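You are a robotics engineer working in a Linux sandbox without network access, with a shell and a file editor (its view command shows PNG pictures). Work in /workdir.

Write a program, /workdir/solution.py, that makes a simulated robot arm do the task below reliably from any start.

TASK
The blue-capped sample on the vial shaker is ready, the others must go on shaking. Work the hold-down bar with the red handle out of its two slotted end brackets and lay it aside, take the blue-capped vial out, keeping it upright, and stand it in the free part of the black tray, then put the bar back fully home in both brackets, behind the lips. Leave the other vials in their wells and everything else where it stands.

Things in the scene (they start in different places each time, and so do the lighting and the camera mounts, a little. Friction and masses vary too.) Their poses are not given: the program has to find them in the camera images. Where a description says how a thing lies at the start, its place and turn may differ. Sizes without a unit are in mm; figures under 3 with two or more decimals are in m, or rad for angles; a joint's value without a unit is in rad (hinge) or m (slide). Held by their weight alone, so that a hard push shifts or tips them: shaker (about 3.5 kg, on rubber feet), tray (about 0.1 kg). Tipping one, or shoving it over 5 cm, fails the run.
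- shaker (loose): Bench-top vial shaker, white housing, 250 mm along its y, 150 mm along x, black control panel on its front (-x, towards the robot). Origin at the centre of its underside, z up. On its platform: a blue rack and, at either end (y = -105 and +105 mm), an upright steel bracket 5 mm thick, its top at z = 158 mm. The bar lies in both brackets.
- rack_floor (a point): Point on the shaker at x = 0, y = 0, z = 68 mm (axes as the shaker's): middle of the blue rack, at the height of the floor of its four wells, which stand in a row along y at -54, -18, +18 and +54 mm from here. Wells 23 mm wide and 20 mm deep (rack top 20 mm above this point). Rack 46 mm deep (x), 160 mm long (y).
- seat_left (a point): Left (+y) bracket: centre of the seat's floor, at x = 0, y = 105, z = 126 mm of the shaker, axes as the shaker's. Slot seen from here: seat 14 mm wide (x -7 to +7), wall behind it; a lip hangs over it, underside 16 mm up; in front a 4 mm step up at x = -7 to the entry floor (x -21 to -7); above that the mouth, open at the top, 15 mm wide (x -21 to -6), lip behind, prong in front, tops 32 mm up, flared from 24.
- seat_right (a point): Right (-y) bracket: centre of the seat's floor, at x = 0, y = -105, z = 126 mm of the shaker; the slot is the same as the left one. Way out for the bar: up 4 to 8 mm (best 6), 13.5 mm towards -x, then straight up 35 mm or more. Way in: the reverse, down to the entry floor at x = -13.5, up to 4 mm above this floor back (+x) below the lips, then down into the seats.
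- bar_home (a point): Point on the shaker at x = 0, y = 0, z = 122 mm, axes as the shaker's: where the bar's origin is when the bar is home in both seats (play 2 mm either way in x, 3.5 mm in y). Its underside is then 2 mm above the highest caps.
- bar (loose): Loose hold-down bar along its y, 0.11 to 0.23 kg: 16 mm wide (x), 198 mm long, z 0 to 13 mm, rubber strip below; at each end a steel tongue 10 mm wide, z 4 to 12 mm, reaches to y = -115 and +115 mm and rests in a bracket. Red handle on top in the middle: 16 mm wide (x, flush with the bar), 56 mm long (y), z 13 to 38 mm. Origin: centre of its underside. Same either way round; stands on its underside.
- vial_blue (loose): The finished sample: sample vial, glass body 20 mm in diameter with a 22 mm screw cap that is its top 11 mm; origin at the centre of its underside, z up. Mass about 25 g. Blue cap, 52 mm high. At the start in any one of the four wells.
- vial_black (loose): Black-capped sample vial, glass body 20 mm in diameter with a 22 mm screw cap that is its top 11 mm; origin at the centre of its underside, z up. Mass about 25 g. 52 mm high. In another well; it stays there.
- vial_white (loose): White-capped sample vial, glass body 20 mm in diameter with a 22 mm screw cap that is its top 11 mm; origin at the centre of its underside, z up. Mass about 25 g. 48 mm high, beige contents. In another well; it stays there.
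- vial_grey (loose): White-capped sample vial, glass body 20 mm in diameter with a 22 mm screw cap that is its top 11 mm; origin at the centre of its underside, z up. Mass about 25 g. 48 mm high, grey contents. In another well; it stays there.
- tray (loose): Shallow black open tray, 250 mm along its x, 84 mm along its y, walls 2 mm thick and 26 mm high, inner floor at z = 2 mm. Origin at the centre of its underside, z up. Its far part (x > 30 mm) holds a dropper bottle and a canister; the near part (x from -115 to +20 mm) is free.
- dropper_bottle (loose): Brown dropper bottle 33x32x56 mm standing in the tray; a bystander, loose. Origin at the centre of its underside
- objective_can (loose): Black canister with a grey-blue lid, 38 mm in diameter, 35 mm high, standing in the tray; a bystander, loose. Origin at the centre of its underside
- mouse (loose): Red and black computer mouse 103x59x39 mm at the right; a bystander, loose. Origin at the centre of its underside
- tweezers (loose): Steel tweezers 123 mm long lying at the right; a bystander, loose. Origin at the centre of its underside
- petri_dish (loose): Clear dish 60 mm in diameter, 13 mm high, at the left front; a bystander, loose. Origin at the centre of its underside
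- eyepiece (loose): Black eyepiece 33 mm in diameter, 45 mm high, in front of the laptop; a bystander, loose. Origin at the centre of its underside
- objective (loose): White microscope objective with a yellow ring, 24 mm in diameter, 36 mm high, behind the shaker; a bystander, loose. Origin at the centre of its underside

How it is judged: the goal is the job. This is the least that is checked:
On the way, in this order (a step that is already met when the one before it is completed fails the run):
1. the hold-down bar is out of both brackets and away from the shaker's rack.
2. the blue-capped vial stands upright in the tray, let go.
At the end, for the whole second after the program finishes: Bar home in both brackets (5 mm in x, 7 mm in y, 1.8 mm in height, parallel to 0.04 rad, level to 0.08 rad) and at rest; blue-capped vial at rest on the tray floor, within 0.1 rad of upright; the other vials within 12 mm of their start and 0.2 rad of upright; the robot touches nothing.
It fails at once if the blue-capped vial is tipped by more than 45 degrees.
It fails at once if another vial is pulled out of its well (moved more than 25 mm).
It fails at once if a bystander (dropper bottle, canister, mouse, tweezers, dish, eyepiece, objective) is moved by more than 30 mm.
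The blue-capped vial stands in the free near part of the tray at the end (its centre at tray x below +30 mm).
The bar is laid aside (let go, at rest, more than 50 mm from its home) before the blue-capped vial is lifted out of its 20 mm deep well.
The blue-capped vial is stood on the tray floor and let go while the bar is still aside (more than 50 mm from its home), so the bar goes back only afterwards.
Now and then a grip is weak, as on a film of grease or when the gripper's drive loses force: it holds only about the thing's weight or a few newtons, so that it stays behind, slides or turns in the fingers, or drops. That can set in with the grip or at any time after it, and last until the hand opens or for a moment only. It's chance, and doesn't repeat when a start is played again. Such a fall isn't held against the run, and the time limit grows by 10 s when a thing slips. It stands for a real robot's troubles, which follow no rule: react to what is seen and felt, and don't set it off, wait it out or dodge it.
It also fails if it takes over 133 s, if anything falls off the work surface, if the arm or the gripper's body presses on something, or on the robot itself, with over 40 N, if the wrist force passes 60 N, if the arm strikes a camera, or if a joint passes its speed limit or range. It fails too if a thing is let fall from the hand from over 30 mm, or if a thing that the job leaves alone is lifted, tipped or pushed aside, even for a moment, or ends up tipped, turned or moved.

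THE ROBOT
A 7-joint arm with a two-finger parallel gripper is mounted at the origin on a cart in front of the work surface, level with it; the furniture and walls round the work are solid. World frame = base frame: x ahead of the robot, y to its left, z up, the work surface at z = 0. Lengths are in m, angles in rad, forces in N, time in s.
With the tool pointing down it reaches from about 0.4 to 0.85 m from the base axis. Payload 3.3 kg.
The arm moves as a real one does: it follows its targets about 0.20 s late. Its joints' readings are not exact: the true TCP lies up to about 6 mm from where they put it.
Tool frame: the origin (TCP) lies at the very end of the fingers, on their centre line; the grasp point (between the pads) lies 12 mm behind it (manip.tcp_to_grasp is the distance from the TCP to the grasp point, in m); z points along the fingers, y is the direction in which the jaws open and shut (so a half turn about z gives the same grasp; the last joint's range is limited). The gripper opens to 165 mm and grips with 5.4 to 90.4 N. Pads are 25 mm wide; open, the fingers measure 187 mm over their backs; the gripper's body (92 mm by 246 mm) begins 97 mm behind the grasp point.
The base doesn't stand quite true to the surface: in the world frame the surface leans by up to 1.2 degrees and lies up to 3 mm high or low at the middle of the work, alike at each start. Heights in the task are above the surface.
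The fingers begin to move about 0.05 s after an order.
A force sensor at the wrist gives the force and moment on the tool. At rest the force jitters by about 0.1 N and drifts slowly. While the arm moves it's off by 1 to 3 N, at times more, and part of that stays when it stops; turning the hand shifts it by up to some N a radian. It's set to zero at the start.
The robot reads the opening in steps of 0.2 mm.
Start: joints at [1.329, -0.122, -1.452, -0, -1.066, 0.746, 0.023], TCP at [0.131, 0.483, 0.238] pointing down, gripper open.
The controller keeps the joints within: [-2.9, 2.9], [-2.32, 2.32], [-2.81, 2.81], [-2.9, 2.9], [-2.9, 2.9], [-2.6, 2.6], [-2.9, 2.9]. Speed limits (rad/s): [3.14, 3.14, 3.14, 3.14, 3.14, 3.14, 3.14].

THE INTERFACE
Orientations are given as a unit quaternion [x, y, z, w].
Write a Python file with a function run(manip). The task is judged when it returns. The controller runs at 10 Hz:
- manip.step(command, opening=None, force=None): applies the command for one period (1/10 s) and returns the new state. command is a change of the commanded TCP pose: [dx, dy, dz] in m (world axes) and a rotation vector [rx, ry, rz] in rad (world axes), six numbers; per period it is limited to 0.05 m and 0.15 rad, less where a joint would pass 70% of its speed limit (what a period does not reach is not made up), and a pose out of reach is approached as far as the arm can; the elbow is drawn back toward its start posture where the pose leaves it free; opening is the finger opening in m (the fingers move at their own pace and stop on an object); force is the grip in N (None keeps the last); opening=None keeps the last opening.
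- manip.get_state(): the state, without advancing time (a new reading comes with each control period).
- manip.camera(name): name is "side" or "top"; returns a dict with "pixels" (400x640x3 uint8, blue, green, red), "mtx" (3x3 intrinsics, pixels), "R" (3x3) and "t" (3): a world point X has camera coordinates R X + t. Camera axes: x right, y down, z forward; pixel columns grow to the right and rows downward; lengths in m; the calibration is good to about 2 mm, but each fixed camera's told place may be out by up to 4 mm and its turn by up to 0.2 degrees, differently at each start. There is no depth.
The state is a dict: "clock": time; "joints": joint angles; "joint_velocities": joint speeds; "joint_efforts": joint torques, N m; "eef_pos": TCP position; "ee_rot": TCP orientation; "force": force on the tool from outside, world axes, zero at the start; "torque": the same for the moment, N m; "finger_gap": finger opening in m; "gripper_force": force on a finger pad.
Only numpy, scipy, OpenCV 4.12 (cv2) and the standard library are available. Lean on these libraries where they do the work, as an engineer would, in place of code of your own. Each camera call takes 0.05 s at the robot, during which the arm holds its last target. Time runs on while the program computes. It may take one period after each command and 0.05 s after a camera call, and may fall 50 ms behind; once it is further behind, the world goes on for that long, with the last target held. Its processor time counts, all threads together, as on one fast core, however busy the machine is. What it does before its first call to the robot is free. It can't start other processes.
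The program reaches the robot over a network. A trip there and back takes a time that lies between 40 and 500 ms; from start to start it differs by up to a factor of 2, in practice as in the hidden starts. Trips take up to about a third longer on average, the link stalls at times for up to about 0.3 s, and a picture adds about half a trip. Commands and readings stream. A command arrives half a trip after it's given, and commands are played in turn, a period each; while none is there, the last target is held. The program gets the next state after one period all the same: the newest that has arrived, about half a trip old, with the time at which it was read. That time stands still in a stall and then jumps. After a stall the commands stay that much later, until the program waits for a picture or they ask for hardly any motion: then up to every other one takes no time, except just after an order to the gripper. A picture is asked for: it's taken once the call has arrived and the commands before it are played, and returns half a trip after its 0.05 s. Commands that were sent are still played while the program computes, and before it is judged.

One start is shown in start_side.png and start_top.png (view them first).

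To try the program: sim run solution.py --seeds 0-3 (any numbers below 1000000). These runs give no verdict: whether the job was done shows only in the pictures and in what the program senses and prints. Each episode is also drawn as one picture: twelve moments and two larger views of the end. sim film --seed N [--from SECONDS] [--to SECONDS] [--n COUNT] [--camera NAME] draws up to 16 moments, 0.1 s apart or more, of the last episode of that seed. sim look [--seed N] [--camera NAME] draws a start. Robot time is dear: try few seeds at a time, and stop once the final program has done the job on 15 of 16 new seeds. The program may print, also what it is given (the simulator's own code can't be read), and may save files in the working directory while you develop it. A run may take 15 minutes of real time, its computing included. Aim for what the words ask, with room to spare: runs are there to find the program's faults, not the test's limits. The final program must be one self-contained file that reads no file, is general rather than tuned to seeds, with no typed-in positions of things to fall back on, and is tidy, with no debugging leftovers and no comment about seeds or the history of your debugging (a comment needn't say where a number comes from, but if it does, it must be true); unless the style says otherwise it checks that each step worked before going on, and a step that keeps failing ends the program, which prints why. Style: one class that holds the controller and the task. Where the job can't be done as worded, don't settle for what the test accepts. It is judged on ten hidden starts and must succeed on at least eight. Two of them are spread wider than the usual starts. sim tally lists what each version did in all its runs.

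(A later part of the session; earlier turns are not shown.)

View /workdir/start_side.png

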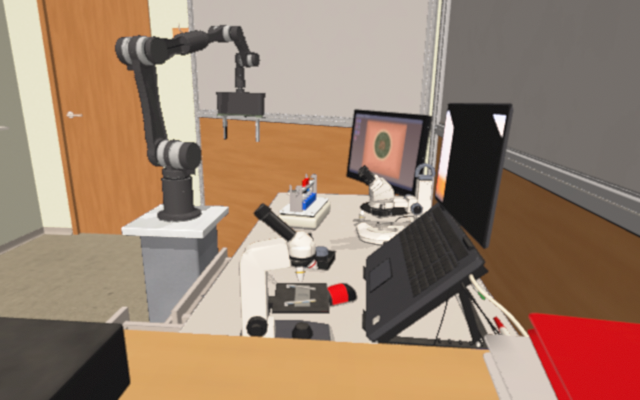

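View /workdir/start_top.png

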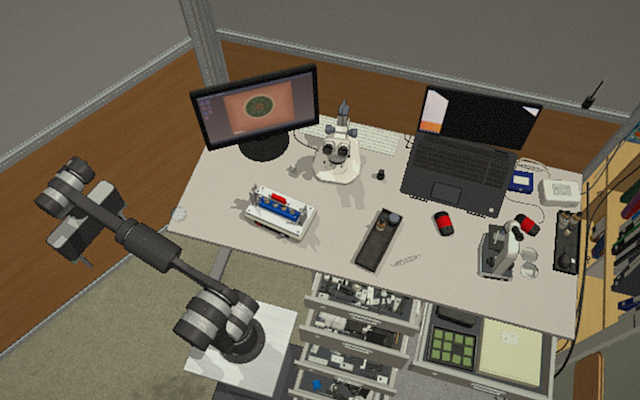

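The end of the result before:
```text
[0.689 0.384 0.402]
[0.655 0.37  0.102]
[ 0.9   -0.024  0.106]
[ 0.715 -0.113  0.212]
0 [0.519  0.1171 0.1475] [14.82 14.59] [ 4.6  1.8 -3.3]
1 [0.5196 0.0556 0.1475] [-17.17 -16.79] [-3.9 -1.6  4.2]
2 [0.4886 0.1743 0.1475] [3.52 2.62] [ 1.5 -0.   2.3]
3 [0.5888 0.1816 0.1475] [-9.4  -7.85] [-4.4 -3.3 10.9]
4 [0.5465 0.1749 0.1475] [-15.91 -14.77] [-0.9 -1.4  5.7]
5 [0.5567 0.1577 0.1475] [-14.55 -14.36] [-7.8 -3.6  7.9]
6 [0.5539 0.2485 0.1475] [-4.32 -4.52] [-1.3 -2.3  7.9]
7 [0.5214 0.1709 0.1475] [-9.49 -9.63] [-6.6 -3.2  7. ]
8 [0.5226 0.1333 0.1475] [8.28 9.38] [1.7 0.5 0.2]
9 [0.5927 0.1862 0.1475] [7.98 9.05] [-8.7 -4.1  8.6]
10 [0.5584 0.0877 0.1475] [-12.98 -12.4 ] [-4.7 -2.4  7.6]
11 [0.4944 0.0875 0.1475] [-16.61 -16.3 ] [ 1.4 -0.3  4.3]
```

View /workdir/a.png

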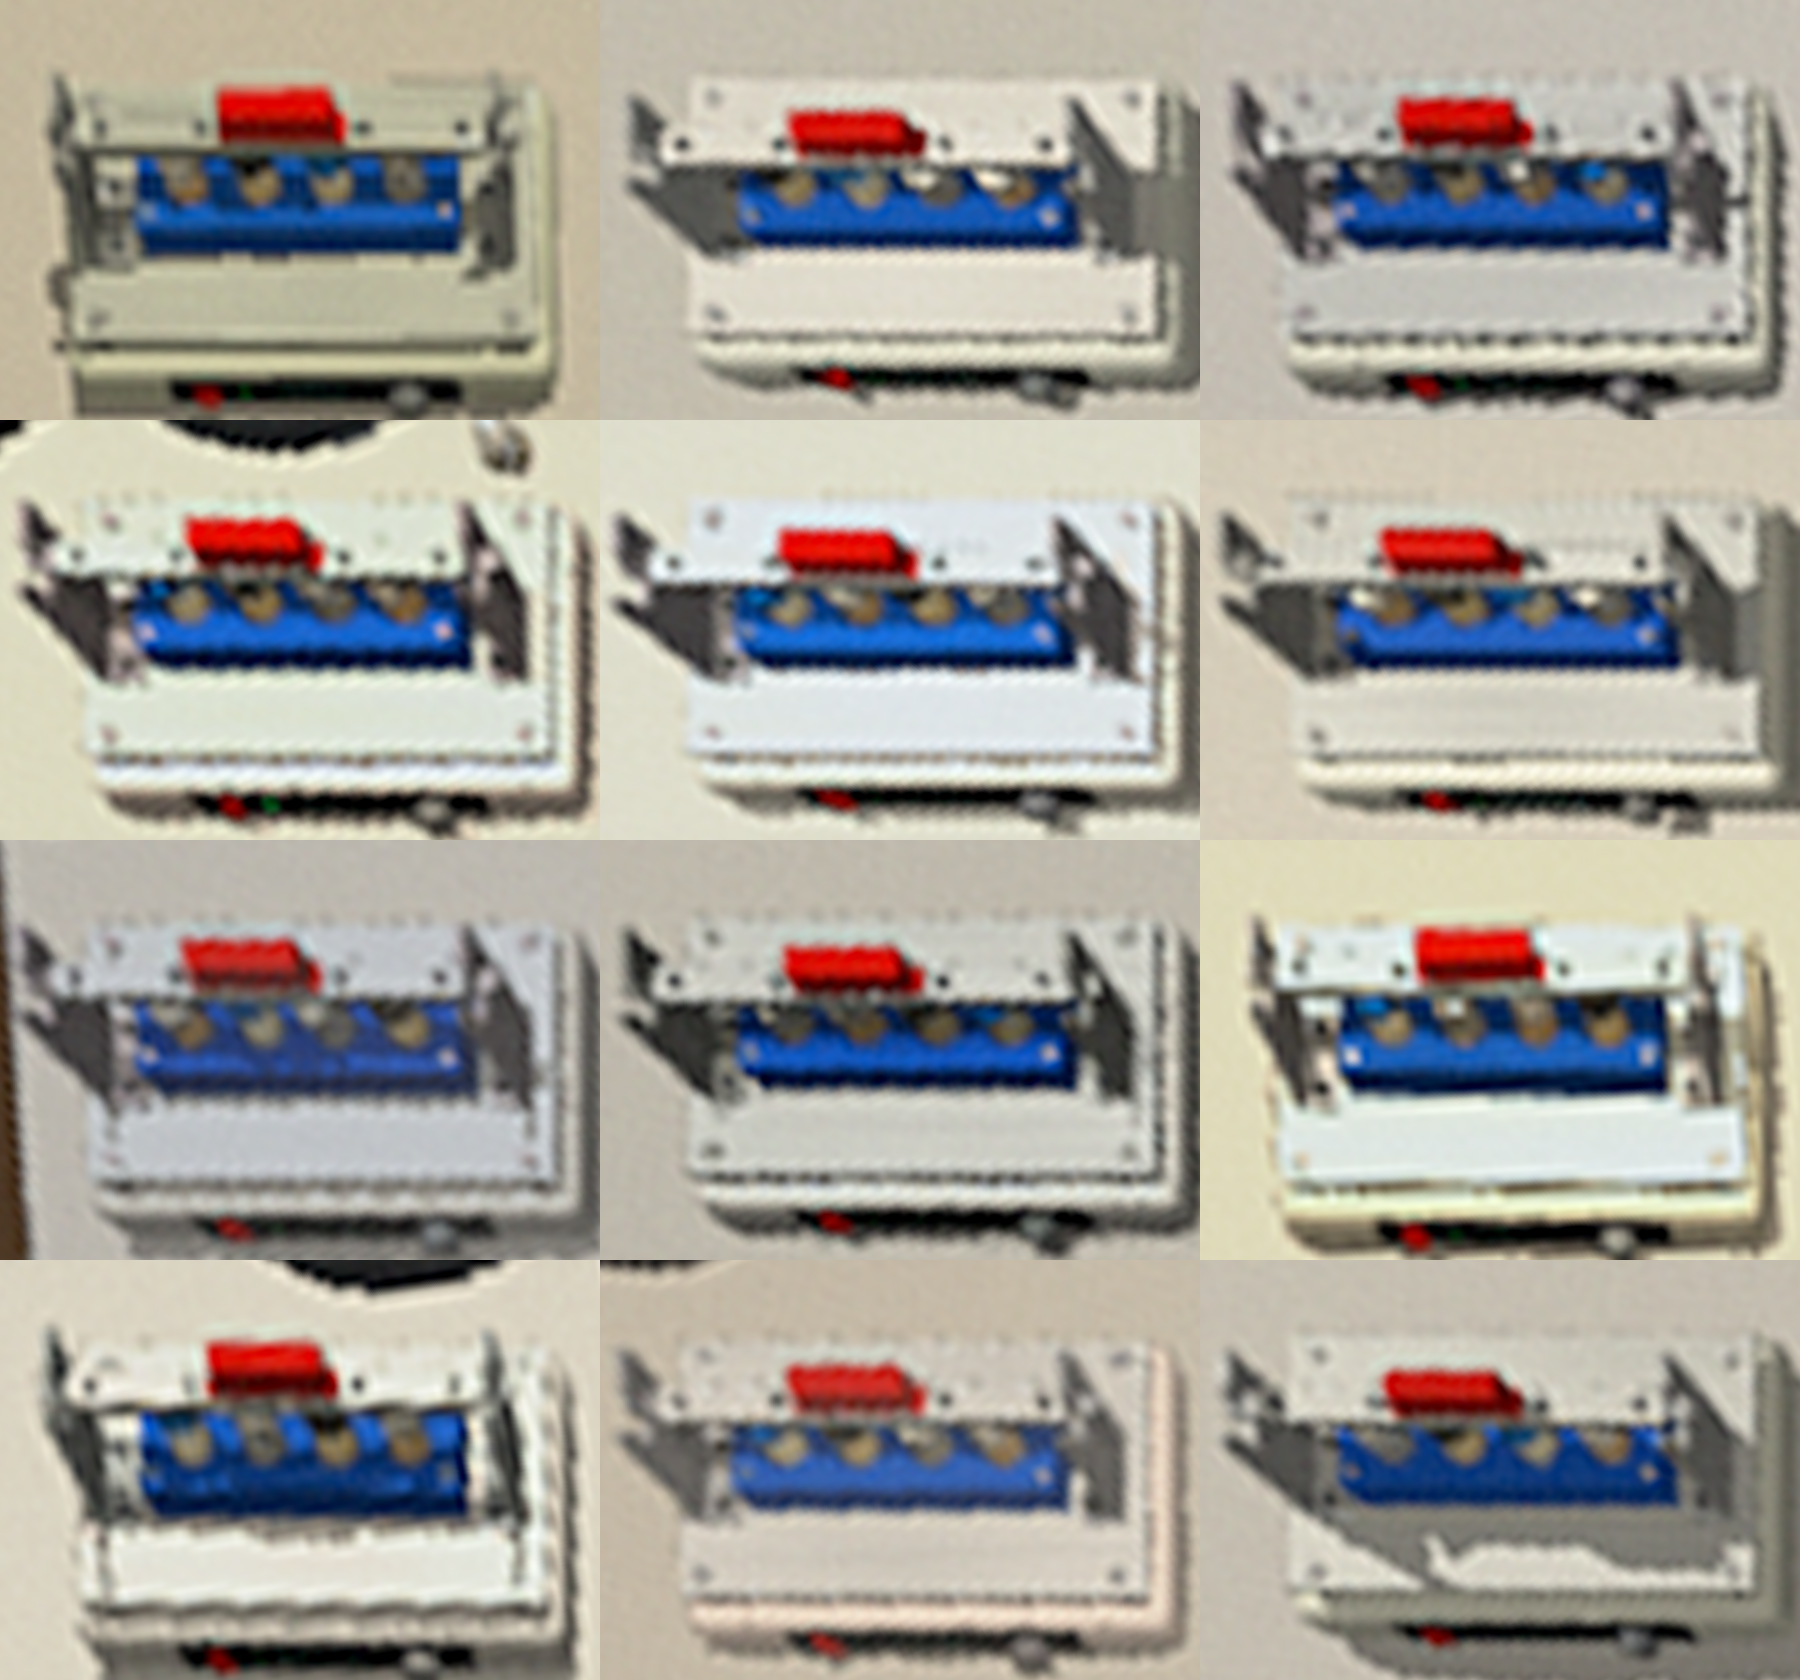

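```bash
cd /workdir; python3 - <<'E'
u=open('u.py').read().split('def load')[0]
v=open('vis.py').read()
import re
parts=re.split(r'(?m)^(?=def |if __name__|from )',v)
src=u+''.join(p for p in parts if p.startswith('def '))
src+='''
from scipy.spatial.transform import Rotation as Ro
def ori(a):
    y=np.array([-np.cos(a),-np.sin(a),0]);z=np.array([0,0,-1.]);return Ro.from_matrix(np.c_[np.cross(y,z),y,z])
class E:
    def __init__(s,m):
        s.m=m;s.s=m.get_state();s.p=s.s['eef_pos'].copy();s.R=Ro.from_quat(s.s['ee_rot']);s.log=[];s.tag='';s.o=None;s.f=None
    def st(s,p=None,R=None):
        p=s.p if p is None else p;R=s.R if R is None else R
        s.s=s.m.step(np.r_[p-s.p,(R*s.R.inv()).as_rotvec()],s.o,s.f);s.p=p.copy();s.R=R
        s.log.append(dict(s.s,cp=s.p,cR=s.R.as_quat(),tag=s.tag,o=s.o))
    def wait(s,n):
        for _ in range(n):s.st()
    def go(s,p,R=None,v=.2):
        R=s.R if R is None else R;p0,R0=s.p,s.R;w=(R*R0.inv()).as_rotvec()
        n=int(max(np.linalg.norm(p-p0)/v,np.linalg.norm(w)/.8)*10)+3
        for i in range(1,n+1):
            t=i/n;t=t*t*(3-2*t);s.st(p0+t*(p-p0),Ro.from_rotvec(t*w)*R0)
'''
open('base.py','w').write(src)
open('e1.py','w').write(src+'''
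def run(m):
    e=E(m);c=m.camera('top');h,_,a=shaker(c);print(h,a);Z=np.array([0,0,1.]);ex=np.array([np.cos(a),np.sin(a),0]);ey=np.cross(Z,ex)
    e.tag='go';e.o=0.0;e.f=6;e.go(h+.08*Z,ori(a));e.go(h+.03*Z,v=.1);e.wait(10)
    e.tag='z';f0=e.s['force']
    while e.s['force'][2]-f0[2]<3 and e.p[2]>h[2]-.01:e.st(e.p-.0005*Z)
    e.wait(10);zt=e.s['eef_pos'][2];e.tag='up'
    e.go(e.p+.01*Z);e.o=.05;e.wait(10);h[2]=zt-.018;e.go(h,v=.05);e.wait(8)
    ims=[m.camera('side'),m.camera('top')]
    e.tag='closex';e.f=5.4
    for o in np.arange(.04,.008,-.002):e.o=o;e.st()
    e.wait(10);e.tag='push'
    for i in range(16):
        e.st(e.p+.0005*ex)
        if abs((e.s['force']-f0)@ex)>8:break
    e.wait(10);e.tag='open';e.o=.05;e.wait(10)
    e.tag='closex2';e.o=0;e.wait(15);e.o=.05;e.wait(8)
    pickle.dump((e.log,h,a,ims),open('/workdir/log.pkl','wb'))
''')
E
sim run e1.py --seeds 0
cat > show.py <<'E'
import pickle,numpy as np
from scipy.spatial.transform import Rotation as Ro
np.set_printoptions(precision=2,suppress=True,linewidth=200,floatmode='fixed')
L,h,a,ims=pickle.load(open('log.pkl','rb'));R=Ro.from_rotvec([0,0,a]).as_matrix()
for l in L:
    print(l['tag'],'%.2f'%l['clock'],(l['cp']-h)@R*1e3,(l['eef_pos']-h)@R*1e3,(Ro.from_quat(l['ee_rot'])*Ro.from_quat(l['cR']).inv()).as_rotvec()*1e3,l['force']@R,l['torque']@R,'%.1f %.1f %.1f'%(l['o']*1e3,l['finger_gap']*1e3,l['gripper_force']))
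E
python3 show.py
```

```text
seed 0: ran (23.66 s)
  peaks (forces smoothed over 0.04 s; joint_speed as a share of its limit): {'wrist_N': 15.6, 'joint_speed': 0.21}
  printed:
    [0.5195987  0.05556889 0.1475    ] -0.2929149444564964
seed 0 drawn, picture: /workdir/pics/film_13_0.png
1 run
go 0.39 [-495.65  294.91   96.75] [-497.17  295.80   96.76] [-0.03  0.01  0.10] [ 0.02 -0.16 -0.00] [-0.02 -0.00 -0.01] 0.0 165.2 0.0
go 0.49 [-491.23  292.28   96.67] [-497.17  295.80   96.76] [-0.07  0.04  0.38] [-0.07 -0.13 -0.12] [-0.01 -0.01  0.00] 0.0 165.2 0.0
go 0.60 [-484.10  288.04   96.55] [-497.16  295.80   96.76] [-0.11  0.07  0.84] [ 0.01 -0.30 -0.04] [ 0.02 -0.02  0.01] 0.0 164.2 0.0
go 0.68 [-474.47  282.31   96.39] [-497.10  295.81   96.76] [-0.16  0.14  1.62] [-0.47 -0.25 -0.07] [-0.01  0.02  0.01] 0.0 148.9 0.0
go 0.77 [-462.54  275.21   96.19] [-496.17  295.84   97.28] [ 0.83 -0.04  2.31] [-0.97  0.20  0.08] [0.02 0.03 0.01] 0.0 128.0 0.0
go 0.90 [-448.50  266.86   95.95] [-491.30  293.56   98.54] [ 2.10 -0.77  2.32] [-0.74  0.22 -0.28] [0.02 0.05 0.00] 0.0 92.7 0.0
go 0.99 [-432.57  257.37   95.68] [-485.29  290.16   98.82] [ 2.17 -1.23  2.46] [-0.47  0.76 -0.42] [0.03 0.02 0.01] 0.0 68.5 0.0
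go 1.07 [-414.93  246.88   95.39] [-478.12  286.15   98.94] [ 2.49 -1.56  2.84] [-0.99  0.68 -0.07] [ 0.01  0.05 -0.01] 0.0 46.6 0.0
go 1.18 [-395.78  235.49   95.07] [-467.45  280.05   98.95] [ 2.69 -1.84  2.86] [-0.36  0.07 -0.12] [0.04 0.05 0.01] 0.0 19.9 0.0
go 1.30 [-375.34  223.33   94.72] [-451.16  270.61   98.81] [ 2.82 -2.07  2.36] [-1.27  0.08 -0.25] [0.01 0.04 0.01] 0.0 1.6 0.0
go 1.38 [-353.80  210.51   94.36] [-439.97  264.08   98.68] [ 2.82 -2.08  2.99] [-0.83  0.99 -1.06] [ 0.01  0.06 -0.02] 0.0 0.4 0.0
go 1.50 [-331.35  197.15   93.98] [-419.15  251.89   98.40] [ 2.90 -2.12  2.98] [-0.57  1.29 -0.21] [0.03 0.04 0.01] 0.0 0.4 0.0
go 1.61 [-308.20  183.38   93.59] [-399.14  240.12   98.12] [ 2.76 -2.29  2.87] [0.09 0.89 0.11] [-0.01 -0.04  0.01] 0.0 0.4 0.0
go 1.69 [-284.56  169.31   93.19] [-384.13  230.74   97.91] [ 1.33 -1.86  1.87] [-0.08 -0.25 -0.60] [-0.04  0.01  0.01] 0.0 0.4 0.0
go 1.79 [-260.61  155.06   92.79] [-365.59  219.66   97.58] [ 1.35 -1.76  3.00] [-1.27  0.55 -0.67] [0.01 0.04 0.00] 0.0 0.4 0.0
go 1.90 [-236.56  140.75   92.39] [-342.95  206.59   97.22] [ 1.84 -2.10  3.84] [ 0.16  0.12 -0.14] [0.01 0.03 0.00] 0.0 0.4 0.0
go 1.98 [-212.61  126.50   91.98] [-326.40  196.80   96.94] [ 1.73 -2.04  4.36] [-0.07 -0.20 -0.09] [0.00 0.02 0.00] 0.0 0.4 0.0
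go 2.08 [-188.96  112.43   91.59] [-303.56  183.24   96.57] [ 1.59 -2.01  4.29] [-0.32  0.21 -0.22] [ 0.00  0.03 -0.01] 0.0 0.4 0.0
go 2.19 [-165.82   98.66   91.20] [-276.37  166.68   96.11] [ 0.82 -1.39  3.89] [-0.57  0.13 -0.22] [0.01 0.00 0.01] 0.0 0.4 0.0
go 2.29 [-143.37   85.30   90.82] [-252.96  152.00   95.80] [-0.01 -0.53  3.67] [ 0.21  0.84 -0.26] [ 0.02  0.01 -0.00] 0.0 0.4 0.0
go 2.40 [-121.83   72.49   90.46] [-228.09  135.42   94.70] [-1.06  0.83  3.26] [ 0.05  0.25 -1.06] [ 0.00  0.02 -0.01] 0.0 0.4 0.0
go 2.48 [-101.38   60.32   90.11] [-211.19  123.87   93.66] [-2.70  3.25  3.33] [-0.74 -0.04 -0.66] [-0.03  0.03  0.01] 0.0 0.4 0.0
go 2.56 [-82.24  48.93  89.79] [-191.59  112.55   93.24] [-1.98  2.51  3.21] [0.05 0.25 0.19] [ 0.03 -0.01 -0.00] 0.0 0.4 0.0
go 2.71 [-64.60  38.44  89.49] [-157.55   92.16   92.72] [-1.65  2.46  2.00] [-0.14  0.71 -0.96] [ 0.00 -0.01  0.00] 0.0 0.4 0.0
go 2.77 [-48.66  28.95  89.23] [-142.96   83.35   92.50] [-1.63  2.57  2.00] [ 0.42  0.78 -1.25] [ 0.00 -0.00  0.00] 0.0 0.4 0.0
go 2.90 [-34.63  20.60  88.99] [-116.69   67.49   92.10] [-1.51  2.68  1.11] [ 0.76 -0.24  0.06] [ 0.00 -0.01 -0.01] 0.0 0.4 0.0
go 2.99 [-22.70  13.50  88.79] [-98.54  56.49  91.83] [-1.45  2.77  0.61] [ 0.31 -0.79 -0.19] [-0.01  0.00  0.01] 0.0 0.4 0.0
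go 3.11 [-13.07   7.77  88.63] [-77.11  43.53  91.48] [-1.19  2.92 -0.18] [ 0.74  1.05 -0.44] [-0.01 -0.02 -0.00] 0.0 0.4 0.0
go 3.18 [-5.94  3.53 88.51] [-64.43  35.85  91.27] [-1.03  3.00 -0.58] [ 0.33 -0.49 -0.55] [-0.01 -0.02 -0.01] 0.0 0.4 0.0
go 3.29 [-1.52  0.90 88.43] [-47.82  25.76  90.98] [-0.78  3.07 -1.44] [ 0.49 -0.09 -0.51] [-0.01 -0.01 -0.01] 0.0 0.4 0.0
go 3.40 [ 0.00  0.00 88.41] [-32.69  17.53  90.98] [ 0.35  1.66 -2.69] [-0.15 -0.38  0.16] [-0.01 -0.01  0.01] 0.0 0.4 0.0
go 3.51 [ 0.00  0.00 86.26] [-19.49  10.75  91.11] [ 1.60 -0.50 -4.49] [ 0.83  0.55 -0.74] [ 0.00 -0.03 -0.00] 0.0 0.4 0.0
go 3.59 [ 0.00  0.00 80.59] [-11.54   6.43  91.08] [ 2.01 -1.41 -6.19] [ 0.45  0.26 -0.34] [-0.01 -0.04 -0.00] 0.0 0.4 0.0
go 3.71 [ 0.00  0.00 72.59] [-4.29  3.07 90.97] [ 2.56 -1.88 -5.57] [ 0.65 -0.31 -0.26] [-0.01 -0.05  0.00] 0.0 0.4 0.0
go 3.80 [ 0.00  0.00 63.41] [-1.12  1.74 90.71] [ 2.84 -2.20 -4.46] [ 0.56 -0.20  0.21] [-0.02 -0.02 -0.01] 0.0 0.4 0.0
go 3.90 [ 0.00  0.00 54.23] [ 0.07  1.10 89.68] [ 2.91 -1.26 -3.37] [-0.22 -0.42 -0.68] [-0.05  0.06  0.01] 0.0 0.4 0.0
go 3.98 [ 0.00  0.00 46.22] [ 1.51  1.81 88.51] [ 3.35 -4.57 -2.08] [0.45 0.01 0.82] [-0.00 -0.03  0.01] 0.0 0.4 0.0
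go 4.10 [ 0.00  0.00 40.56] [ 1.44  3.16 81.19] [ 4.00 -4.85  1.95] [ 0.40 -0.22  0.26] [-0.01  0.01  0.00] 0.0 0.4 0.0
go 4.20 [ 0.00  0.00 38.41] [ 1.41  2.54 72.91] [ 3.87 -3.69  0.62] [0.53 0.01 0.61] [-0.01  0.03 -0.01] 0.0 0.4 0.0
go 4.31 [ 0.00  0.00 38.41] [ 1.38  1.90 63.22] [ 3.76 -2.71 -0.53] [ 0.21  0.16 -0.67] [-0.01  0.01 -0.01] 0.0 0.4 0.0
go 4.40 [ 0.00  0.00 38.41] [ 1.37  1.48 55.50] [ 3.70 -2.17 -1.31] [-0.34  0.17 -0.37] [-0.02  0.03 -0.00] 0.0 0.4 0.0
go 4.49 [ 0.00  0.00 38.41] [ 1.37  1.18 49.14] [ 3.66 -1.85 -1.87] [ 0.23  0.43 -0.52] [0.01 0.01 0.00] 0.0 0.4 0.0
go 4.60 [ 0.00  0.00 38.41] [ 1.40  0.99 44.36] [ 3.67 -1.86 -2.36] [ 0.21  0.37 -0.44] [-0.00  0.01 -0.00] 0.0 0.4 0.0
go 4.70 [ 0.00  0.00 38.41] [ 1.54  0.97 42.41] [ 3.72 -2.29 -2.63] [-0.05  0.17 -0.02] [-0.01  0.01 -0.00] 0.0 0.4 0.0
go 4.79 [ 0.00  0.00 38.41] [ 1.67  0.96 41.69] [ 3.69 -2.65 -2.75] [ 0.00  0.05 -0.26] [-0.02  0.01 -0.01] 0.0 0.4 0.0
go 4.87 [ 0.00  0.00 38.41] [ 1.74  0.90 41.41] [ 3.52 -2.80 -2.81] [ 0.10 -0.02 -0.07] [-0.01  0.02  0.00] 0.0 0.4 0.0
go 5.01 [ 0.00  0.00 38.41] [ 1.77  0.81 41.19] [ 3.33 -2.83 -2.87] [ 0.06  0.11 -0.30] [-0.00  0.02 -0.00] 0.0 0.4 0.0
go 5.10 [ 0.00  0.00 38.41] [ 1.76  0.78 41.12] [ 3.27 -2.80 -2.90] [ 0.02  0.08 -0.23] [-0.01  0.00 -0.00] 0.0 0.4 0.0
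go 5.20 [ 0.00  0.00 38.41] [ 1.75  0.75 41.07] [ 3.22 -2.76 -2.91] [-0.10 -0.01 -0.23] [-0.00  0.02  0.01] 0.0 0.4 0.0
z 5.30 [ 0.00  0.00 37.91] [ 1.74  0.73 41.05] [ 3.18 -2.71 -2.93] [ 0.08  0.15 -0.19] [-0.00  0.03 -0.01] 0.0 0.4 0.0
z 5.40 [ 0.00  0.00 37.41] [ 1.73  0.72 41.04] [ 3.17 -2.69 -2.94] [-0.07  0.15 -0.20] [0.00 0.01 0.01] 0.0 0.4 0.0
z 5.49 [ 0.00  0.00 36.91] [ 1.73  0.71 41.03] [ 3.17 -2.68 -2.95] [0.18 0.04 0.02] [-0.01  0.02  0.01] 0.0 0.4 0.0
z 5.60 [ 0.00  0.00 36.41] [ 1.70  0.69 40.98] [ 3.14 -2.59 -2.95] [-0.09 -0.10 -0.05] [-0.01  0.02  0.00] 0.0 0.4 0.0
z 5.70 [ 0.00  0.00 35.91] [ 1.74  0.71 40.74] [ 3.15 -2.74 -2.95] [ 0.01 -0.01 -0.11] [-0.02  0.02 -0.01] 0.0 0.4 0.0
z 5.78 [ 0.00  0.00 35.41] [ 1.75  0.71 40.47] [ 3.16 -2.77 -2.96] [0.17 0.06 0.12] [-0.01  0.01 -0.00] 0.0 0.4 0.0
z 5.89 [ 0.00  0.00 34.91] [ 1.74  0.71 39.97] [ 3.17 -2.79 -2.96] [ 0.22  0.10 -0.01] [0.00 0.00 0.00] 0.0 0.4 0.0
z 5.99 [ 0.00  0.00 34.41] [ 1.73  0.71 39.52] [ 3.17 -2.83 -2.96] [ 0.29  0.47 -0.07] [ 0.00 -0.00 -0.01] 0.0 0.4 0.0
z 6.10 [ 0.00  0.00 33.91] [ 1.74  0.71 38.95] [ 3.17 -2.77 -2.96] [ 0.09  0.67 -0.16] [-0.00  0.02  0.01] 0.0 0.4 0.0
z 6.21 [ 0.00  0.00 33.41] [ 1.73  0.71 38.37] [ 3.16 -2.69 -2.96] [ 0.30  0.15 -0.17] [0.00 0.00 0.00] 0.0 0.4 0.0
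z 6.29 [ 0.00  0.00 32.91] [ 1.72  0.70 37.94] [ 3.15 -2.65 -2.97] [ 0.25  0.08 -0.17] [0.01 0.02 0.01] 0.0 0.4 0.0
z 6.40 [ 0.00  0.00 32.41] [ 1.72  0.70 37.39] [ 3.15 -2.64 -2.97] [ 0.32  0.22 -0.11] [-0.01  0.00  0.00] 0.0 0.4 0.0
z 6.50 [ 0.00  0.00 31.91] [ 1.72  0.70 36.90] [ 3.15 -2.65 -2.97] [0.09 0.26 0.11] [ 0.01  0.03 -0.01] 0.0 0.4 0.0
z 6.61 [ 0.00  0.00 31.41] [ 1.72  0.70 36.35] [ 3.15 -2.64 -2.98] [ 0.13  0.31 -0.07] [-0.01 -0.00  0.00] 0.0 0.4 0.0
z 6.69 [ 0.00  0.00 30.91] [ 1.73  0.70 35.94] [ 3.15 -2.66 -2.98] [0.25 0.53 0.09] [0.00 0.03 0.02] 0.0 0.4 0.0
z 6.80 [ 0.00  0.00 30.41] [ 1.73  0.70 35.40] [ 3.15 -2.67 -2.98] [-0.20  0.33  0.01] [-0.01  0.03 -0.01] 0.0 0.4 0.0
z 6.90 [ 0.00  0.00 29.91] [ 1.73  0.71 34.90] [ 3.16 -2.67 -2.98] [-0.19  0.25  0.42] [ 0.01  0.01 -0.01] 0.0 0.4 0.0
z 6.96 [ 0.00  0.00 29.41] [ 1.72  0.71 34.61] [ 3.16 -2.66 -2.98] [-0.19  0.25  0.07] [-0.01  0.03  0.01] 0.0 0.4 0.0
z 7.10 [ 0.00  0.00 28.91] [ 1.72  0.70 33.90] [ 3.15 -2.66 -2.98] [-0.17  0.45  0.09] [ 0.01  0.03 -0.00] 0.0 0.4 0.0
z 7.19 [ 0.00  0.00 28.41] [ 1.72  0.71 33.45] [ 3.15 -2.66 -2.99] [0.08 0.49 0.20] [0.01 0.01 0.01] 0.0 0.4 0.0
z 7.29 [ 0.00  0.00 27.91] [ 1.73  0.70 32.95] [ 3.15 -2.67 -2.99] [ 0.06  0.37 -0.23] [ 0.01  0.01 -0.00] 0.0 0.4 0.0
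z 7.41 [ 0.00  0.00 27.41] [ 1.72  0.70 32.36] [ 3.15 -2.66 -3.00] [ 0.16  0.10 -0.01] [-0.00  0.00 -0.01] 0.0 0.4 0.0
z 7.51 [ 0.00  0.00 26.91] [ 1.72  0.70 31.86] [ 3.15 -2.66 -3.01] [ 0.33  0.40 -0.17] [0.01 0.00 0.01] 0.0 0.4 0.0
z 7.59 [ 0.00  0.00 26.41] [ 1.72  0.70 31.44] [ 3.15 -2.65 -3.00] [ 0.47  0.43 -0.15] [-0.00  0.01  0.01] 0.0 0.4 0.0
z 7.70 [ 0.00  0.00 25.91] [ 1.72  0.71 30.90] [ 3.15 -2.66 -3.00] [ 0.41  0.49 -0.16] [ 0.01 -0.00 -0.01] 0.0 0.4 0.0
z 7.80 [ 0.00  0.00 25.41] [ 1.73  0.70 30.40] [ 3.16 -2.67 -3.01] [ 0.49  0.73 -0.14] [ 0.01 -0.01  0.01] 0.0 0.4 0.0
z 7.90 [ 0.00  0.00 24.91] [ 1.73  0.70 29.90] [ 3.15 -2.66 -3.01] [0.36 0.59 0.06] [ 0.00 -0.03 -0.01] 0.0 0.4 0.0
z 7.99 [ 0.00  0.00 24.41] [ 1.73  0.70 29.44] [ 3.15 -2.66 -3.01] [ 0.27  0.05 -0.02] [ 0.00 -0.01  0.01] 0.0 0.4 0.0
z 8.10 [ 0.00  0.00 23.91] [ 1.72  0.70 28.90] [ 3.15 -2.66 -3.01] [0.48 0.69 0.19] [0.01 0.01 0.03] 0.0 0.4 0.0
z 8.18 [ 0.00  0.00 23.41] [ 1.72  0.71 28.48] [ 3.16 -2.65 -3.02] [0.35 0.31 0.11] [-0.00 -0.01  0.02] 0.0 0.4 0.0
z 8.29 [ 0.00  0.00 22.91] [ 1.72  0.71 27.94] [ 3.16 -2.66 -3.02] [0.19 0.15 0.18] [ 0.00  0.01 -0.00] 0.0 0.4 0.0
z 8.40 [ 0.00  0.00 22.41] [ 1.72  0.70 27.40] [ 3.15 -2.64 -3.03] [ 0.02 -0.05  0.34] [-0.01  0.01 -0.01] 0.0 0.4 0.0
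z 8.49 [ 0.00  0.00 21.91] [ 1.72  0.70 26.94] [ 3.16 -2.64 -3.03] [0.30 0.13 0.21] [-0.00  0.01 -0.00] 0.0 0.4 0.0
z 8.60 [ 0.00  0.00 21.41] [ 1.72  0.70 26.40] [ 3.15 -2.66 -3.02] [0.30 0.05 0.03] [-0.01  0.01  0.02] 0.0 0.4 0.0
z 8.71 [ 0.00  0.00 20.91] [ 1.72  0.70 25.86] [ 3.15 -2.65 -3.03] [ 0.21 -0.03  0.20] [-0.00  0.02  0.00] 0.0 0.4 0.0
z 8.78 [ 0.00  0.00 20.41] [ 1.73  0.71 25.53] [ 3.16 -2.66 -3.03] [ 0.63  0.26 -0.07] [-0.00  0.02  0.01] 0.0 0.4 0.0
z 8.89 [ 0.00  0.00 19.91] [ 1.72  0.70 24.95] [ 3.15 -2.66 -3.04] [0.06 0.21 0.09] [0.00 0.02 0.00] 0.0 0.4 0.0
z 8.99 [ 0.00  0.00 19.41] [ 1.72  0.71 24.44] [ 3.16 -2.66 -3.03] [ 0.11 -0.07  0.34] [-0.00  0.01  0.01] 0.0 0.4 0.0
z 9.10 [ 0.00  0.00 18.91] [ 1.72  0.70 23.90] [ 3.15 -2.65 -3.04] [-0.12 -0.09 -0.02] [-0.01  0.02 -0.00] 0.0 0.4 0.0
z 9.21 [ 0.00  0.00 18.41] [ 1.75  0.66 23.37] [ 3.05 -2.68 -3.06] [ 0.01 -0.28  0.08] [0.00 0.01 0.00] 0.0 0.4 0.0
z 9.30 [ 0.00  0.00 17.91] [ 1.74  0.66 22.90] [ 3.06 -2.66 -3.06] [ 0.20 -0.02  0.26] [-0.02 -0.00  0.01] 0.0 0.4 0.0
z 9.38 [ 0.00  0.00 17.41] [ 1.75  0.66 22.53] [ 3.05 -2.68 -3.04] [0.38 0.31 0.18] [-0.00 -0.01 -0.00] 0.0 0.4 0.0
z 9.45 [ 0.00  0.00 16.91] [ 1.75  0.66 22.16] [ 3.06 -2.68 -3.00] [0.11 0.12 0.04] [-0.01  0.03  0.00] 0.0 0.4 0.0
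z 9.59 [ 0.00  0.00 16.41] [ 1.75  0.66 21.45] [ 3.06 -2.68 -2.99] [0.31 0.05 0.11] [-0.01 -0.00  0.01] 0.0 0.4 0.0
z 9.71 [ 0.00  0.00 15.91] [ 1.74  0.66 20.86] [ 3.05 -2.67 -2.99] [ 0.20 -0.23 -0.12] [-0.01  0.04  0.01] 0.0 0.4 0.0
z 9.76 [ 0.00  0.00 15.41] [ 1.74  0.66 20.61] [ 3.06 -2.67 -2.97] [ 0.36 -0.29  0.06] [-0.01  0.02  0.01] 0.0 0.4 0.0
z 9.89 [ 0.00  0.00 14.91] [ 1.74  0.66 19.94] [ 3.05 -2.67 -2.97] [ 0.08 -0.35  0.28] [-0.03  0.01 -0.00] 0.0 0.4 0.0
z 10.00 [ 0.00  0.00 14.41] [ 1.73  0.68 19.40] [ 3.06 -2.66 -2.92] [ 0.20 -0.25  0.19] [-0.03  0.01  0.00] 0.0 0.4 0.0
z 10.10 [ 0.00  0.00 13.91] [ 1.72  0.73 18.91] [ 3.06 -2.68 -2.84] [0.18 0.12 0.43] [-0.01  0.01  0.00] 0.0 0.4 0.0
z 10.18 [ 0.00  0.00 13.41] [ 1.71  0.74 18.53] [ 3.06 -2.67 -2.81] [0.38 0.24 0.22] [-0.01  0.01  0.01] 0.0 0.4 0.0
z 10.27 [ 0.00  0.00 12.91] [ 1.78  0.76 18.27] [ 3.05 -2.88 -2.73] [ 0.11 -0.31  1.99] [-0.08  0.05 -0.00] 0.0 0.4 0.9
z 10.39 [ 0.00  0.00 12.41] [ 2.02  0.77 18.18] [ 2.97 -3.48 -2.53] [-0.22 -0.67  5.75] [-0.19  0.16 -0.01] 0.0 0.4 3.0
z 10.49 [ 0.00  0.00 12.41] [ 2.26  0.79 18.12] [ 2.87 -4.07 -2.52] [-0.49 -0.92  8.33] [-0.25  0.25  0.00] 0.0 0.4 4.2
z 10.59 [ 0.00  0.00 12.41] [ 2.52  0.79 18.08] [ 2.75 -4.69 -2.55] [-0.62 -0.92 10.80] [-0.29  0.30  0.01] 0.0 0.4 5.3
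z 10.70 [ 0.00  0.00 12.41] [ 2.84  0.80 18.05] [ 2.64 -5.45 -2.61] [-0.58 -1.18 13.22] [-0.32  0.35  0.01] 0.0 0.4 6.5
z 10.77 [ 0.00  0.00 12.41] [ 3.08  0.80 18.02] [ 2.66 -5.98 -2.74] [-1.14 -1.27 14.51] [-0.32  0.38  0.02] 0.0 0.4 7.1
z 10.91 [ 0.00  0.00 12.41] [ 3.46  0.80 18.00] [ 2.76 -6.83 -3.04] [-0.84 -1.09 15.43] [-0.32  0.39  0.03] 0.0 0.4 7.5
z 11.00 [ 0.00  0.00 12.41] [ 3.55  0.80 18.00] [ 2.78 -7.02 -3.10] [-0.91 -1.05 15.30] [-0.34  0.37  0.01] 0.0 0.4 7.6
z 11.10 [ 0.00  0.00 12.41] [ 3.60  0.80 18.00] [ 2.79 -7.13 -3.14] [-1.00 -1.35 15.52] [-0.32  0.39  0.01] 0.0 0.4 7.7
z 11.18 [ 0.00  0.00 12.41] [ 3.62  0.80 18.00] [ 2.80 -7.17 -3.15] [-1.06 -1.20 15.45] [-0.31  0.39  0.00] 0.0 0.4 7.7
z 11.29 [ 0.00  0.00 12.41] [ 3.63  0.80 18.00] [ 2.80 -7.18 -3.15] [-1.18 -1.29 15.40] [-0.31  0.40  0.01] 0.0 0.4 7.7
z 11.40 [ 0.00  0.00 12.41] [ 3.63  0.80 18.00] [ 2.81 -7.20 -3.17] [-1.22 -1.32 15.69] [-0.33  0.40  0.02] 0.0 0.4 7.7
up 11.50 [ 0.00  0.00 15.00] [ 3.63  0.81 18.01] [ 2.81 -7.21 -3.15] [-1.25 -1.17 15.44] [-0.34  0.40 -0.00] 0.0 0.4 7.7
up 11.57 [ 0.00  0.00 19.81] [ 3.65  0.80 18.00] [ 2.81 -7.22 -3.17] [-1.19 -1.28 15.54] [-0.33  0.39 -0.00] 0.0 0.4 7.7
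up 11.70 [ 0.00  0.00 22.41] [ 3.65  0.80 18.00] [ 2.81 -7.22 -3.17] [-1.17 -1.26 15.35] [-0.33  0.40  0.02] 0.0 0.4 7.7
up 11.81 [ 0.00  0.00 22.41] [ 3.65  0.80 18.01] [ 2.81 -7.22 -3.17] [-1.15 -1.20 15.45] [-0.32  0.40  0.02] 50.0 0.4 7.7
up 11.89 [ 0.00  0.00 22.41] [ 3.61  0.80 18.03] [ 2.81 -7.08 -3.17] [-0.61 -1.13 13.97] [-0.27  0.36  0.01] 50.0 0.4 7.1
up 12.00 [ 0.00  0.00 22.41] [ 2.50  0.78 18.39] [ 2.58 -4.19 -2.47] [-0.02  0.07  0.13] [-0.05  0.09  0.00] 50.0 0.4 0.3
up 12.10 [ 0.00  0.00 22.41] [ 1.51  0.34 19.86] [ 2.18 -1.35 -2.53] [ 0.11  0.15 -0.32] [-0.00  0.03 -0.00] 50.0 9.6 0.0
up 12.20 [ 0.00  0.00 22.41] [ 1.53  0.32 21.75] [ 2.13 -1.11 -2.57] [ 0.39  0.05 -0.01] [-0.01  0.01  0.01] 50.0 33.4 0.0
up 12.30 [ 0.00  0.00 22.41] [ 1.60  0.39 22.93] [ 2.19 -1.18 -2.48] [-0.30  0.46 -0.25] [0.01 0.01 0.00] 50.0 48.0 0.0
up 12.41 [ 0.00  0.00 22.41] [ 1.61  0.55 23.62] [ 2.49 -1.26 -2.45] [-0.37  0.29 -0.20] [-0.02  0.04  0.00] 50.0 49.8 0.0
up 12.50 [ 0.00  0.00 22.41] [ 1.62  0.64 23.93] [ 2.67 -1.31 -2.50] [ 0.32  0.42 -0.02] [0.01 0.01 0.02] 50.0 49.9 0.0
up 12.61 [ 0.00  0.00 22.41] [ 1.61  0.71 24.15] [ 2.81 -1.39 -2.57] [ 0.23  0.43 -0.16] [0.01 0.01 0.01] 50.0 49.9 0.0
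up 12.67 [ 0.00  0.00 22.41] [ 1.62  0.74 24.32] [ 2.89 -1.60 -2.60] [ 0.10  0.18 -0.27] [0.01 0.00 0.01] 50.0 49.9 0.0
up 12.80 [ 0.00  0.00 21.17] [ 1.66  0.79 24.68] [ 3.02 -2.15 -2.64] [ 0.30  0.67 -0.13] [ 0.01 -0.00  0.01] 50.0 49.9 0.0
up 12.90 [ 0.00  0.00 17.96] [ 1.68  0.81 24.86] [ 3.07 -2.43 -2.67] [ 0.35  0.47 -0.06] [0.00 0.00 0.01] 50.0 49.9 0.0
up 12.98 [ 0.00  0.00 13.59] [ 1.68  0.83 24.94] [ 3.12 -2.56 -2.66] [0.39 0.25 0.00] [0.01 0.00 0.01] 50.0 49.9 0.0
up 13.10 [0.00 0.00 8.82] [ 1.69  0.82 24.99] [ 3.12 -2.65 -2.67] [ 0.49  0.31 -0.21] [ 0.01  0.01 -0.01] 50.0 49.9 0.0
up 13.19 [0.00 0.00 4.44] [ 1.68  0.83 24.99] [ 3.13 -2.64 -2.67] [ 0.54  0.37 -0.10] [ 0.01  0.00 -0.01] 50.0 49.9 0.0
up 13.30 [0.00 0.00 1.24] [ 2.11  1.02 24.14] [ 3.32 -4.16 -2.68] [ 0.55 -0.12  0.02] [-0.01  0.00  0.00] 50.0 49.9 0.0
up 13.39 [0.00 0.00 0.00] [ 1.95  0.95 21.13] [ 3.34 -4.26 -2.70] [0.32 0.16 0.24] [-0.01  0.01 -0.01] 50.0 49.9 0.0
up 13.48 [0.00 0.00 0.00] [ 1.92  0.93 17.37] [ 3.41 -4.80 -2.71] [-0.41  0.36  0.08] [ 0.00  0.02 -0.01] 50.0 49.9 0.0
up 13.60 [0.00 0.00 0.00] [ 1.83  0.89 12.05] [ 3.39 -4.62 -2.74] [ 0.25  0.11 -0.20] [-0.02  0.00  0.01] 50.0 49.9 0.0
up 13.69 [0.00 0.00 0.00] [1.67 0.83 8.15] [ 3.29 -3.78 -2.77] [ 0.31  0.54 -0.01] [0.00 0.01 0.01] 50.0 49.9 0.0
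up 13.80 [0.00 0.00 0.00] [1.57 0.79 5.03] [ 3.20 -3.03 -2.78] [ 0.20 -0.06  0.15] [0.01 0.01 0.01] 50.0 49.9 0.0
up 13.90 [0.00 0.00 0.00] [1.62 0.80 3.66] [ 3.17 -2.84 -2.79] [-0.29  0.36  0.25] [0.01 0.01 0.00] 50.0 49.9 0.0
up 14.00 [0.00 0.00 0.00] [1.68 0.83 3.09] [ 3.18 -2.84 -2.79] [-0.16  0.50  0.30] [0.01 0.02 0.01] 50.0 49.9 0.0
up 14.08 [0.00 0.00 0.00] [1.71 0.84 2.88] [ 3.16 -2.84 -2.79] [-0.21  0.39  0.26] [0.00 0.03 0.01] 50.0 49.9 0.0
up 14.18 [0.00 0.00 0.00] [1.71 0.85 2.75] [ 3.17 -2.79 -2.79] [-0.08  0.35  0.25] [0.01 0.01 0.00] 50.0 49.9 0.0
closex 15.18 [0.00 0.00 0.00] [1.68 0.83 2.61] [ 3.15 -2.67 -2.74] [-0.16  0.23  0.29] [0.00 0.01 0.01] 40.0 49.9 0.0
closex 15.25 [0.00 0.00 0.00] [1.67 0.83 2.61] [ 3.15 -2.66 -2.73] [-0.17  0.25  0.31] [-0.00  0.02  0.01] 38.0 49.9 0.0
closex 15.38 [0.00 0.00 0.00] [1.68 0.83 2.61] [ 3.15 -2.67 -2.70] [-0.17  0.17  0.20] [-0.02  0.02  0.01] 36.0 49.6 0.0
closex 15.47 [0.00 0.00 0.00] [1.68 0.83 2.61] [ 3.14 -2.66 -2.67] [-0.17  0.11  0.10] [0.00 0.00 0.00] 34.0 41.2 0.0
closex 15.57 [0.00 0.00 0.00] [1.68 0.83 2.61] [ 3.15 -2.68 -2.67] [-0.11  0.18  0.16] [-0.01  0.02 -0.01] 32.0 38.4 0.0
closex 15.66 [0.00 0.00 0.00] [1.68 0.83 2.61] [ 3.15 -2.67 -2.67] [-0.05  0.17 -0.00] [0.01 0.00 0.01] 30.0 36.4 0.0
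closex 15.77 [0.00 0.00 0.00] [1.68 0.83 2.61] [ 3.14 -2.67 -2.67] [-0.04  0.07  0.30] [0.00 0.03 0.01] 28.0 34.2 0.0
closex 15.88 [0.00 0.00 0.00] [1.67 0.83 2.61] [ 3.15 -2.66 -2.67] [-0.14  0.13  0.35] [0.01 0.01 0.01] 26.0 31.8 0.0
closex 15.97 [0.00 0.00 0.00] [1.66 0.85 2.61] [ 3.19 -2.64 -2.66] [-0.03  0.42  0.22] [0.02 0.05 0.01] 24.0 30.2 0.1
closex 16.05 [0.00 0.00 0.00] [1.64 0.86 2.60] [ 3.22 -2.61 -2.65] [-0.53  0.10  0.12] [0.00 0.09 0.00] 22.0 28.5 0.1
closex 16.18 [0.00 0.00 0.00] [1.17 0.91 2.63] [ 3.54 -1.55 -2.46] [-2.93 -0.41  4.47] [-0.10  0.96  0.03] 20.0 25.9 2.2
closex 16.27 [0.00 0.00 0.00] [0.49 0.91 2.63] [ 3.88  0.09 -2.41] [-4.60 -0.31  5.64] [-0.10  1.22  0.05] 18.0 24.3 2.4
closex 16.36 [0.00 0.00 0.00] [-0.07  0.90  2.56] [ 4.17  1.44 -2.40] [-4.74  0.01  6.07] [-0.00  1.31  0.02] 16.0 22.5 2.8
closex 16.40 [0.00 0.00 0.00] [-0.19  0.90  2.63] [ 4.22  1.63 -2.37] [-6.28 -0.39  8.20] [-0.00  1.66  0.02] 14.0 21.7 3.6
closex 16.57 [0.00 0.00 0.00] [-1.63  0.87  2.56] [ 4.90  4.88 -2.24] [-7.81  0.51 10.24] [0.09 2.09 0.03] 12.0 18.5 4.5
closex 16.68 [0.00 0.00 0.00] [-2.23  0.86  2.54] [ 5.19  6.23 -2.21] [-8.80  0.77 11.63] [0.13 2.30 0.02] 10.0 17.1 5.9
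closex 16.78 [0.00 0.00 0.00] [-2.23  0.86  2.54] [ 5.20  6.25 -2.22] [-8.96  0.68 11.69] [0.14 2.32 0.04] 10.0 17.1 5.9
closex 16.83 [0.00 0.00 0.00] [-2.23  0.86  2.54] [ 5.20  6.25 -2.21] [-9.00  0.79 11.61] [0.13 2.33 0.05] 10.0 17.1 5.9
closex 16.98 [0.00 0.00 0.00] [-2.24  0.86  2.53] [ 5.20  6.26 -2.21] [-8.91  0.68 11.69] [0.13 2.31 0.03] 10.0 17.1 5.9
closex 17.06 [0.00 0.00 0.00] [-2.23  0.86  2.53] [ 5.20  6.24 -2.22] [-8.89  0.84 11.77] [0.12 2.35 0.04] 10.0 17.1 5.9
closex 17.17 [0.00 0.00 0.00] [-2.23  0.85  2.54] [ 5.20  6.24 -2.22] [-8.90  0.66 11.76] [0.14 2.31 0.04] 10.0 17.1 5.9
closex 17.27 [0.00 0.00 0.00] [-2.23  0.86  2.54] [ 5.20  6.24 -2.22] [-8.90  0.80 11.60] [0.14 2.32 0.02] 10.0 17.1 5.9
closex 17.38 [0.00 0.00 0.00] [-2.23  0.86  2.54] [ 5.20  6.24 -2.21] [-8.75  0.71 11.73] [0.14 2.33 0.03] 10.0 17.1 5.9
closex 17.48 [0.00 0.00 0.00] [-2.23  0.85  2.54] [ 5.20  6.24 -2.23] [-8.97  0.87 11.64] [0.12 2.32 0.03] 10.0 17.1 5.9
closex 17.57 [0.00 0.00 0.00] [-2.23  0.86  2.54] [ 5.20  6.25 -2.22] [-9.00  0.57 11.66] [0.13 2.32 0.05] 10.0 17.1 5.9
closex 17.67 [0.00 0.00 0.00] [-2.23  0.86  2.54] [ 5.20  6.24 -2.22] [-8.91  0.55 11.72] [0.11 2.35 0.05] 10.0 17.1 5.9
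push 17.77 [0.50 0.00 0.00] [-2.23  0.86  2.54] [ 5.21  6.24 -2.22] [-8.82  0.76 11.65] [0.13 2.34 0.04] 10.0 17.1 5.9
push 17.84 [0.50 0.00 0.00] [-2.23  0.85  2.54] [ 5.20  6.24 -2.22] [-8.98  0.77 11.60] [0.12 2.33 0.04] 10.0 17.1 5.9
push 17.98 [0.50 0.00 0.00] [-2.23  0.86  2.54] [ 5.20  6.24 -2.22] [-8.96  0.70 11.55] [0.14 2.34 0.03] 10.0 17.1 5.9
push 18.07 [0.50 0.00 0.00] [-2.23  0.85  2.53] [ 5.19  6.25 -2.19] [-8.85  0.74 11.69] [0.14 2.33 0.04] 10.0 17.1 5.9
push 18.17 [0.50 0.00 0.00] [-2.25  0.85  2.53] [ 5.20  6.29 -2.06] [-8.74  0.97 11.49] [0.15 2.28 0.04] 10.0 17.1 5.9
push 18.28 [0.50 0.00 0.00] [-2.25  0.85  2.54] [ 5.20  6.30 -1.95] [-8.57  0.89 11.31] [0.16 2.29 0.05] 10.0 16.9 5.9
push 18.35 [0.50 0.00 0.00] [-2.25  0.85  2.54] [ 5.20  6.31 -1.92] [-8.66  0.78 11.34] [0.17 2.27 0.04] 10.0 16.9 5.9
push 18.48 [0.50 0.00 0.00] [-2.25  0.85  2.54] [ 5.19  6.32 -1.90] [-8.58  0.79 11.45] [0.17 2.27 0.03] 10.0 16.9 5.9
push 18.57 [0.50 0.00 0.00] [-2.25  0.85  2.54] [ 5.20  6.31 -1.90] [-8.64  0.78 11.58] [0.16 2.25 0.04] 10.0 16.9 5.9
push 18.68 [0.50 0.00 0.00] [-2.25  0.85  2.54] [ 5.20  6.31 -1.89] [-8.72  0.83 11.50] [0.16 2.27 0.03] 10.0 16.9 5.9
push 18.77 [0.50 0.00 0.00] [-2.25  0.86  2.54] [ 5.20  6.30 -1.89] [-8.74  0.79 11.39] [0.18 2.28 0.03] 10.0 16.9 5.9
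open 18.86 [0.50 0.00 0.00] [-2.26  0.85  2.54] [ 5.20  6.31 -1.89] [-8.67  0.89 11.49] [0.17 2.27 0.03] 50.0 16.9 5.9
open 18.95 [0.50 0.00 0.00] [-2.25  0.85  2.54] [ 5.19  6.31 -1.89] [-8.61  0.82 11.37] [0.15 2.27 0.04] 50.0 16.9 5.9
open 19.07 [0.50 0.00 0.00] [-2.25  0.85  2.54] [ 5.20  6.32 -1.89] [-8.64  0.80 11.40] [0.17 2.28 0.02] 50.0 16.9 5.9
open 19.18 [0.50 0.00 0.00] [0.89 1.46 2.26] [ 4.94 -0.81 -2.28] [-0.17  0.61  0.19] [ 0.01 -0.00 -0.00] 50.0 29.7 0.0
open 19.27 [0.50 0.00 0.00] [3.36 2.10 2.15] [ 4.97 -6.86 -2.46] [ 0.59  0.44 -0.11] [ 0.01 -0.05 -0.00] 50.0 47.0 0.0
open 19.38 [0.50 0.00 0.00] [2.24 1.27 2.07] [ 4.00 -3.21 -2.58] [ 0.12  0.04 -0.75] [-0.00 -0.02  0.01] 50.0 49.6 0.0
open 19.44 [0.50 0.00 0.00] [2.45 1.21 2.05] [ 3.82 -3.60 -2.63] [ 0.51  0.43 -0.41] [-0.00 -0.04 -0.00] 50.0 49.9 0.0
open 19.57 [0.50 0.00 0.00] [2.10 0.88 2.01] [ 3.41 -2.43 -2.70] [ 0.11  0.25 -0.01] [-0.02  0.05  0.00] 50.0 49.9 0.0
open 19.68 [0.50 0.00 0.00] [2.15 0.83 2.02] [ 3.30 -2.49 -2.73] [-0.27  0.43  0.13] [-0.00  0.04  0.01] 50.0 49.9 0.0
open 19.77 [0.50 0.00 0.00] [2.20 0.81 2.02] [ 3.24 -2.56 -2.75] [0.41 0.53 0.24] [0.01 0.01 0.00] 50.0 49.9 0.0
closex2 19.83 [0.50 0.00 0.00] [2.19 0.79 2.02] [ 3.21 -2.54 -2.73] [0.27 0.45 0.05] [0.01 0.01 0.01] 0.0 49.9 0.0
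closex2 19.98 [0.50 0.00 0.00] [2.19 0.77 2.03] [ 3.17 -2.54 -2.75] [0.18 0.18 0.26] [-0.01  0.01  0.01] 0.0 49.9 0.0
closex2 20.06 [0.50 0.00 0.00] [2.20 0.76 2.03] [ 3.15 -2.55 -2.75] [0.33 0.39 0.30] [ 0.00 -0.01 -0.01] 0.0 49.9 0.0
closex2 20.15 [0.50 0.00 0.00] [2.19 0.76 2.02] [ 3.15 -2.53 -2.75] [0.24 0.33 0.38] [0.00 0.00 0.01] 0.0 42.8 0.0
closex2 20.27 [0.50 0.00 0.00] [-0.92  0.47  2.55] [ 3.98  4.70 -2.89] [-11.57   1.11  10.83] [0.33 2.29 0.02] 0.0 17.9 6.1
closex2 20.38 [0.50 0.00 0.00] [-0.78  0.48  2.63] [ 4.02  4.54 -2.44] [-7.95  1.12  9.16] [0.29 2.15 0.05] 0.0 17.9 6.1
closex2 20.48 [0.50 0.00 0.00] [-0.77  0.48  2.63] [ 4.02  4.53 -2.47] [-7.74  1.18  9.09] [0.28 2.16 0.02] 0.0 17.9 6.1
closex2 20.58 [0.50 0.00 0.00] [-0.77  0.48  2.63] [ 4.02  4.53 -2.47] [-7.85  1.25  9.09] [0.31 2.15 0.02] 0.0 17.9 6.1
closex2 20.68 [0.50 0.00 0.00] [-0.78  0.48  2.63] [ 4.02  4.54 -2.46] [-7.76  1.17  9.01] [0.30 2.14 0.02] 0.0 17.9 6.1
closex2 20.77 [0.50 0.00 0.00] [-0.78  0.48  2.63] [ 4.02  4.54 -2.47] [-7.82  1.14  8.99] [0.30 2.16 0.03] 0.0 17.9 6.1
closex2 20.88 [0.50 0.00 0.00] [-0.78  0.48  2.63] [ 4.02  4.53 -2.47] [-7.71  1.10  9.12] [0.30 2.13 0.02] 0.0 17.9 6.1
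closex2 20.98 [0.50 0.00 0.00] [-0.78  0.48  2.63] [ 4.02  4.54 -2.47] [-7.78  1.19  8.99] [0.30 2.15 0.03] 0.0 17.9 6.1
closex2 21.07 [0.50 0.00 0.00] [-0.28  0.45  2.44] [ 3.80  3.57 -2.60] [-3.57  0.16  1.80] [0.03 1.10 0.02] 0.0 18.5 5.5
closex2 21.18 [0.50 0.00 0.00] [-0.30  0.43  2.43] [ 3.74  3.62 -2.56] [-4.31  0.39  1.76] [0.09 1.16 0.02] 0.0 18.5 5.5
closex2 21.28 [0.50 0.00 0.00] [-0.24  0.28  2.43] [ 3.41  3.58 -2.58] [-4.35  0.91  1.80] [0.12 1.17 0.03] 0.0 18.5 5.5
closex2 21.38 [0.50 0.00 0.00] [-0.16  0.12  2.44] [ 3.05  3.53 -2.60] [-4.40  0.67  2.10] [0.13 1.18 0.03] 50.0 18.7 5.5
closex2 21.48 [0.50 0.00 0.00] [-0.10 -0.01  2.45] [ 2.78  3.49 -2.63] [-4.41  0.87  1.80] [0.13 1.16 0.03] 50.0 18.7 5.5
closex2 21.57 [0.50 0.00 0.00] [-0.10 -0.02  2.45] [ 2.75  3.49 -2.61] [-4.33  0.95  1.72] [0.14 1.18 0.02] 50.0 18.7 5.5
closex2 21.68 [0.50 0.00 0.00] [2.59 0.11 2.64] [ 1.72 -2.85 -2.88] [ 0.74  0.42 -0.38] [ 0.01 -0.02  0.01] 50.0 29.5 0.1
closex2 21.77 [0.50 0.00 0.00] [3.46 0.31 2.71] [ 1.63 -5.00 -2.91] [0.50 0.91 0.06] [ 0.01 -0.01  0.00] 50.0 45.4 0.0
closex2 21.87 [0.50 0.00 0.00] [3.22 0.18 2.73] [ 1.50 -4.27 -2.90] [0.66 0.44 0.30] [ 0.02 -0.03  0.02] 50.0 49.4 0.0
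closex2 21.98 [0.50 0.00 0.00] [3.15 0.14 2.73] [ 1.47 -4.05 -2.91] [0.18 0.45 0.30] [ 0.02 -0.01  0.01] 50.0 49.9 0.0
closex2 22.07 [0.50 0.00 0.00] [3.05 0.11 2.72] [ 1.44 -3.80 -2.90] [-0.27  0.20  0.08] [-0.02  0.05 -0.01] 50.0 49.9 0.0
```

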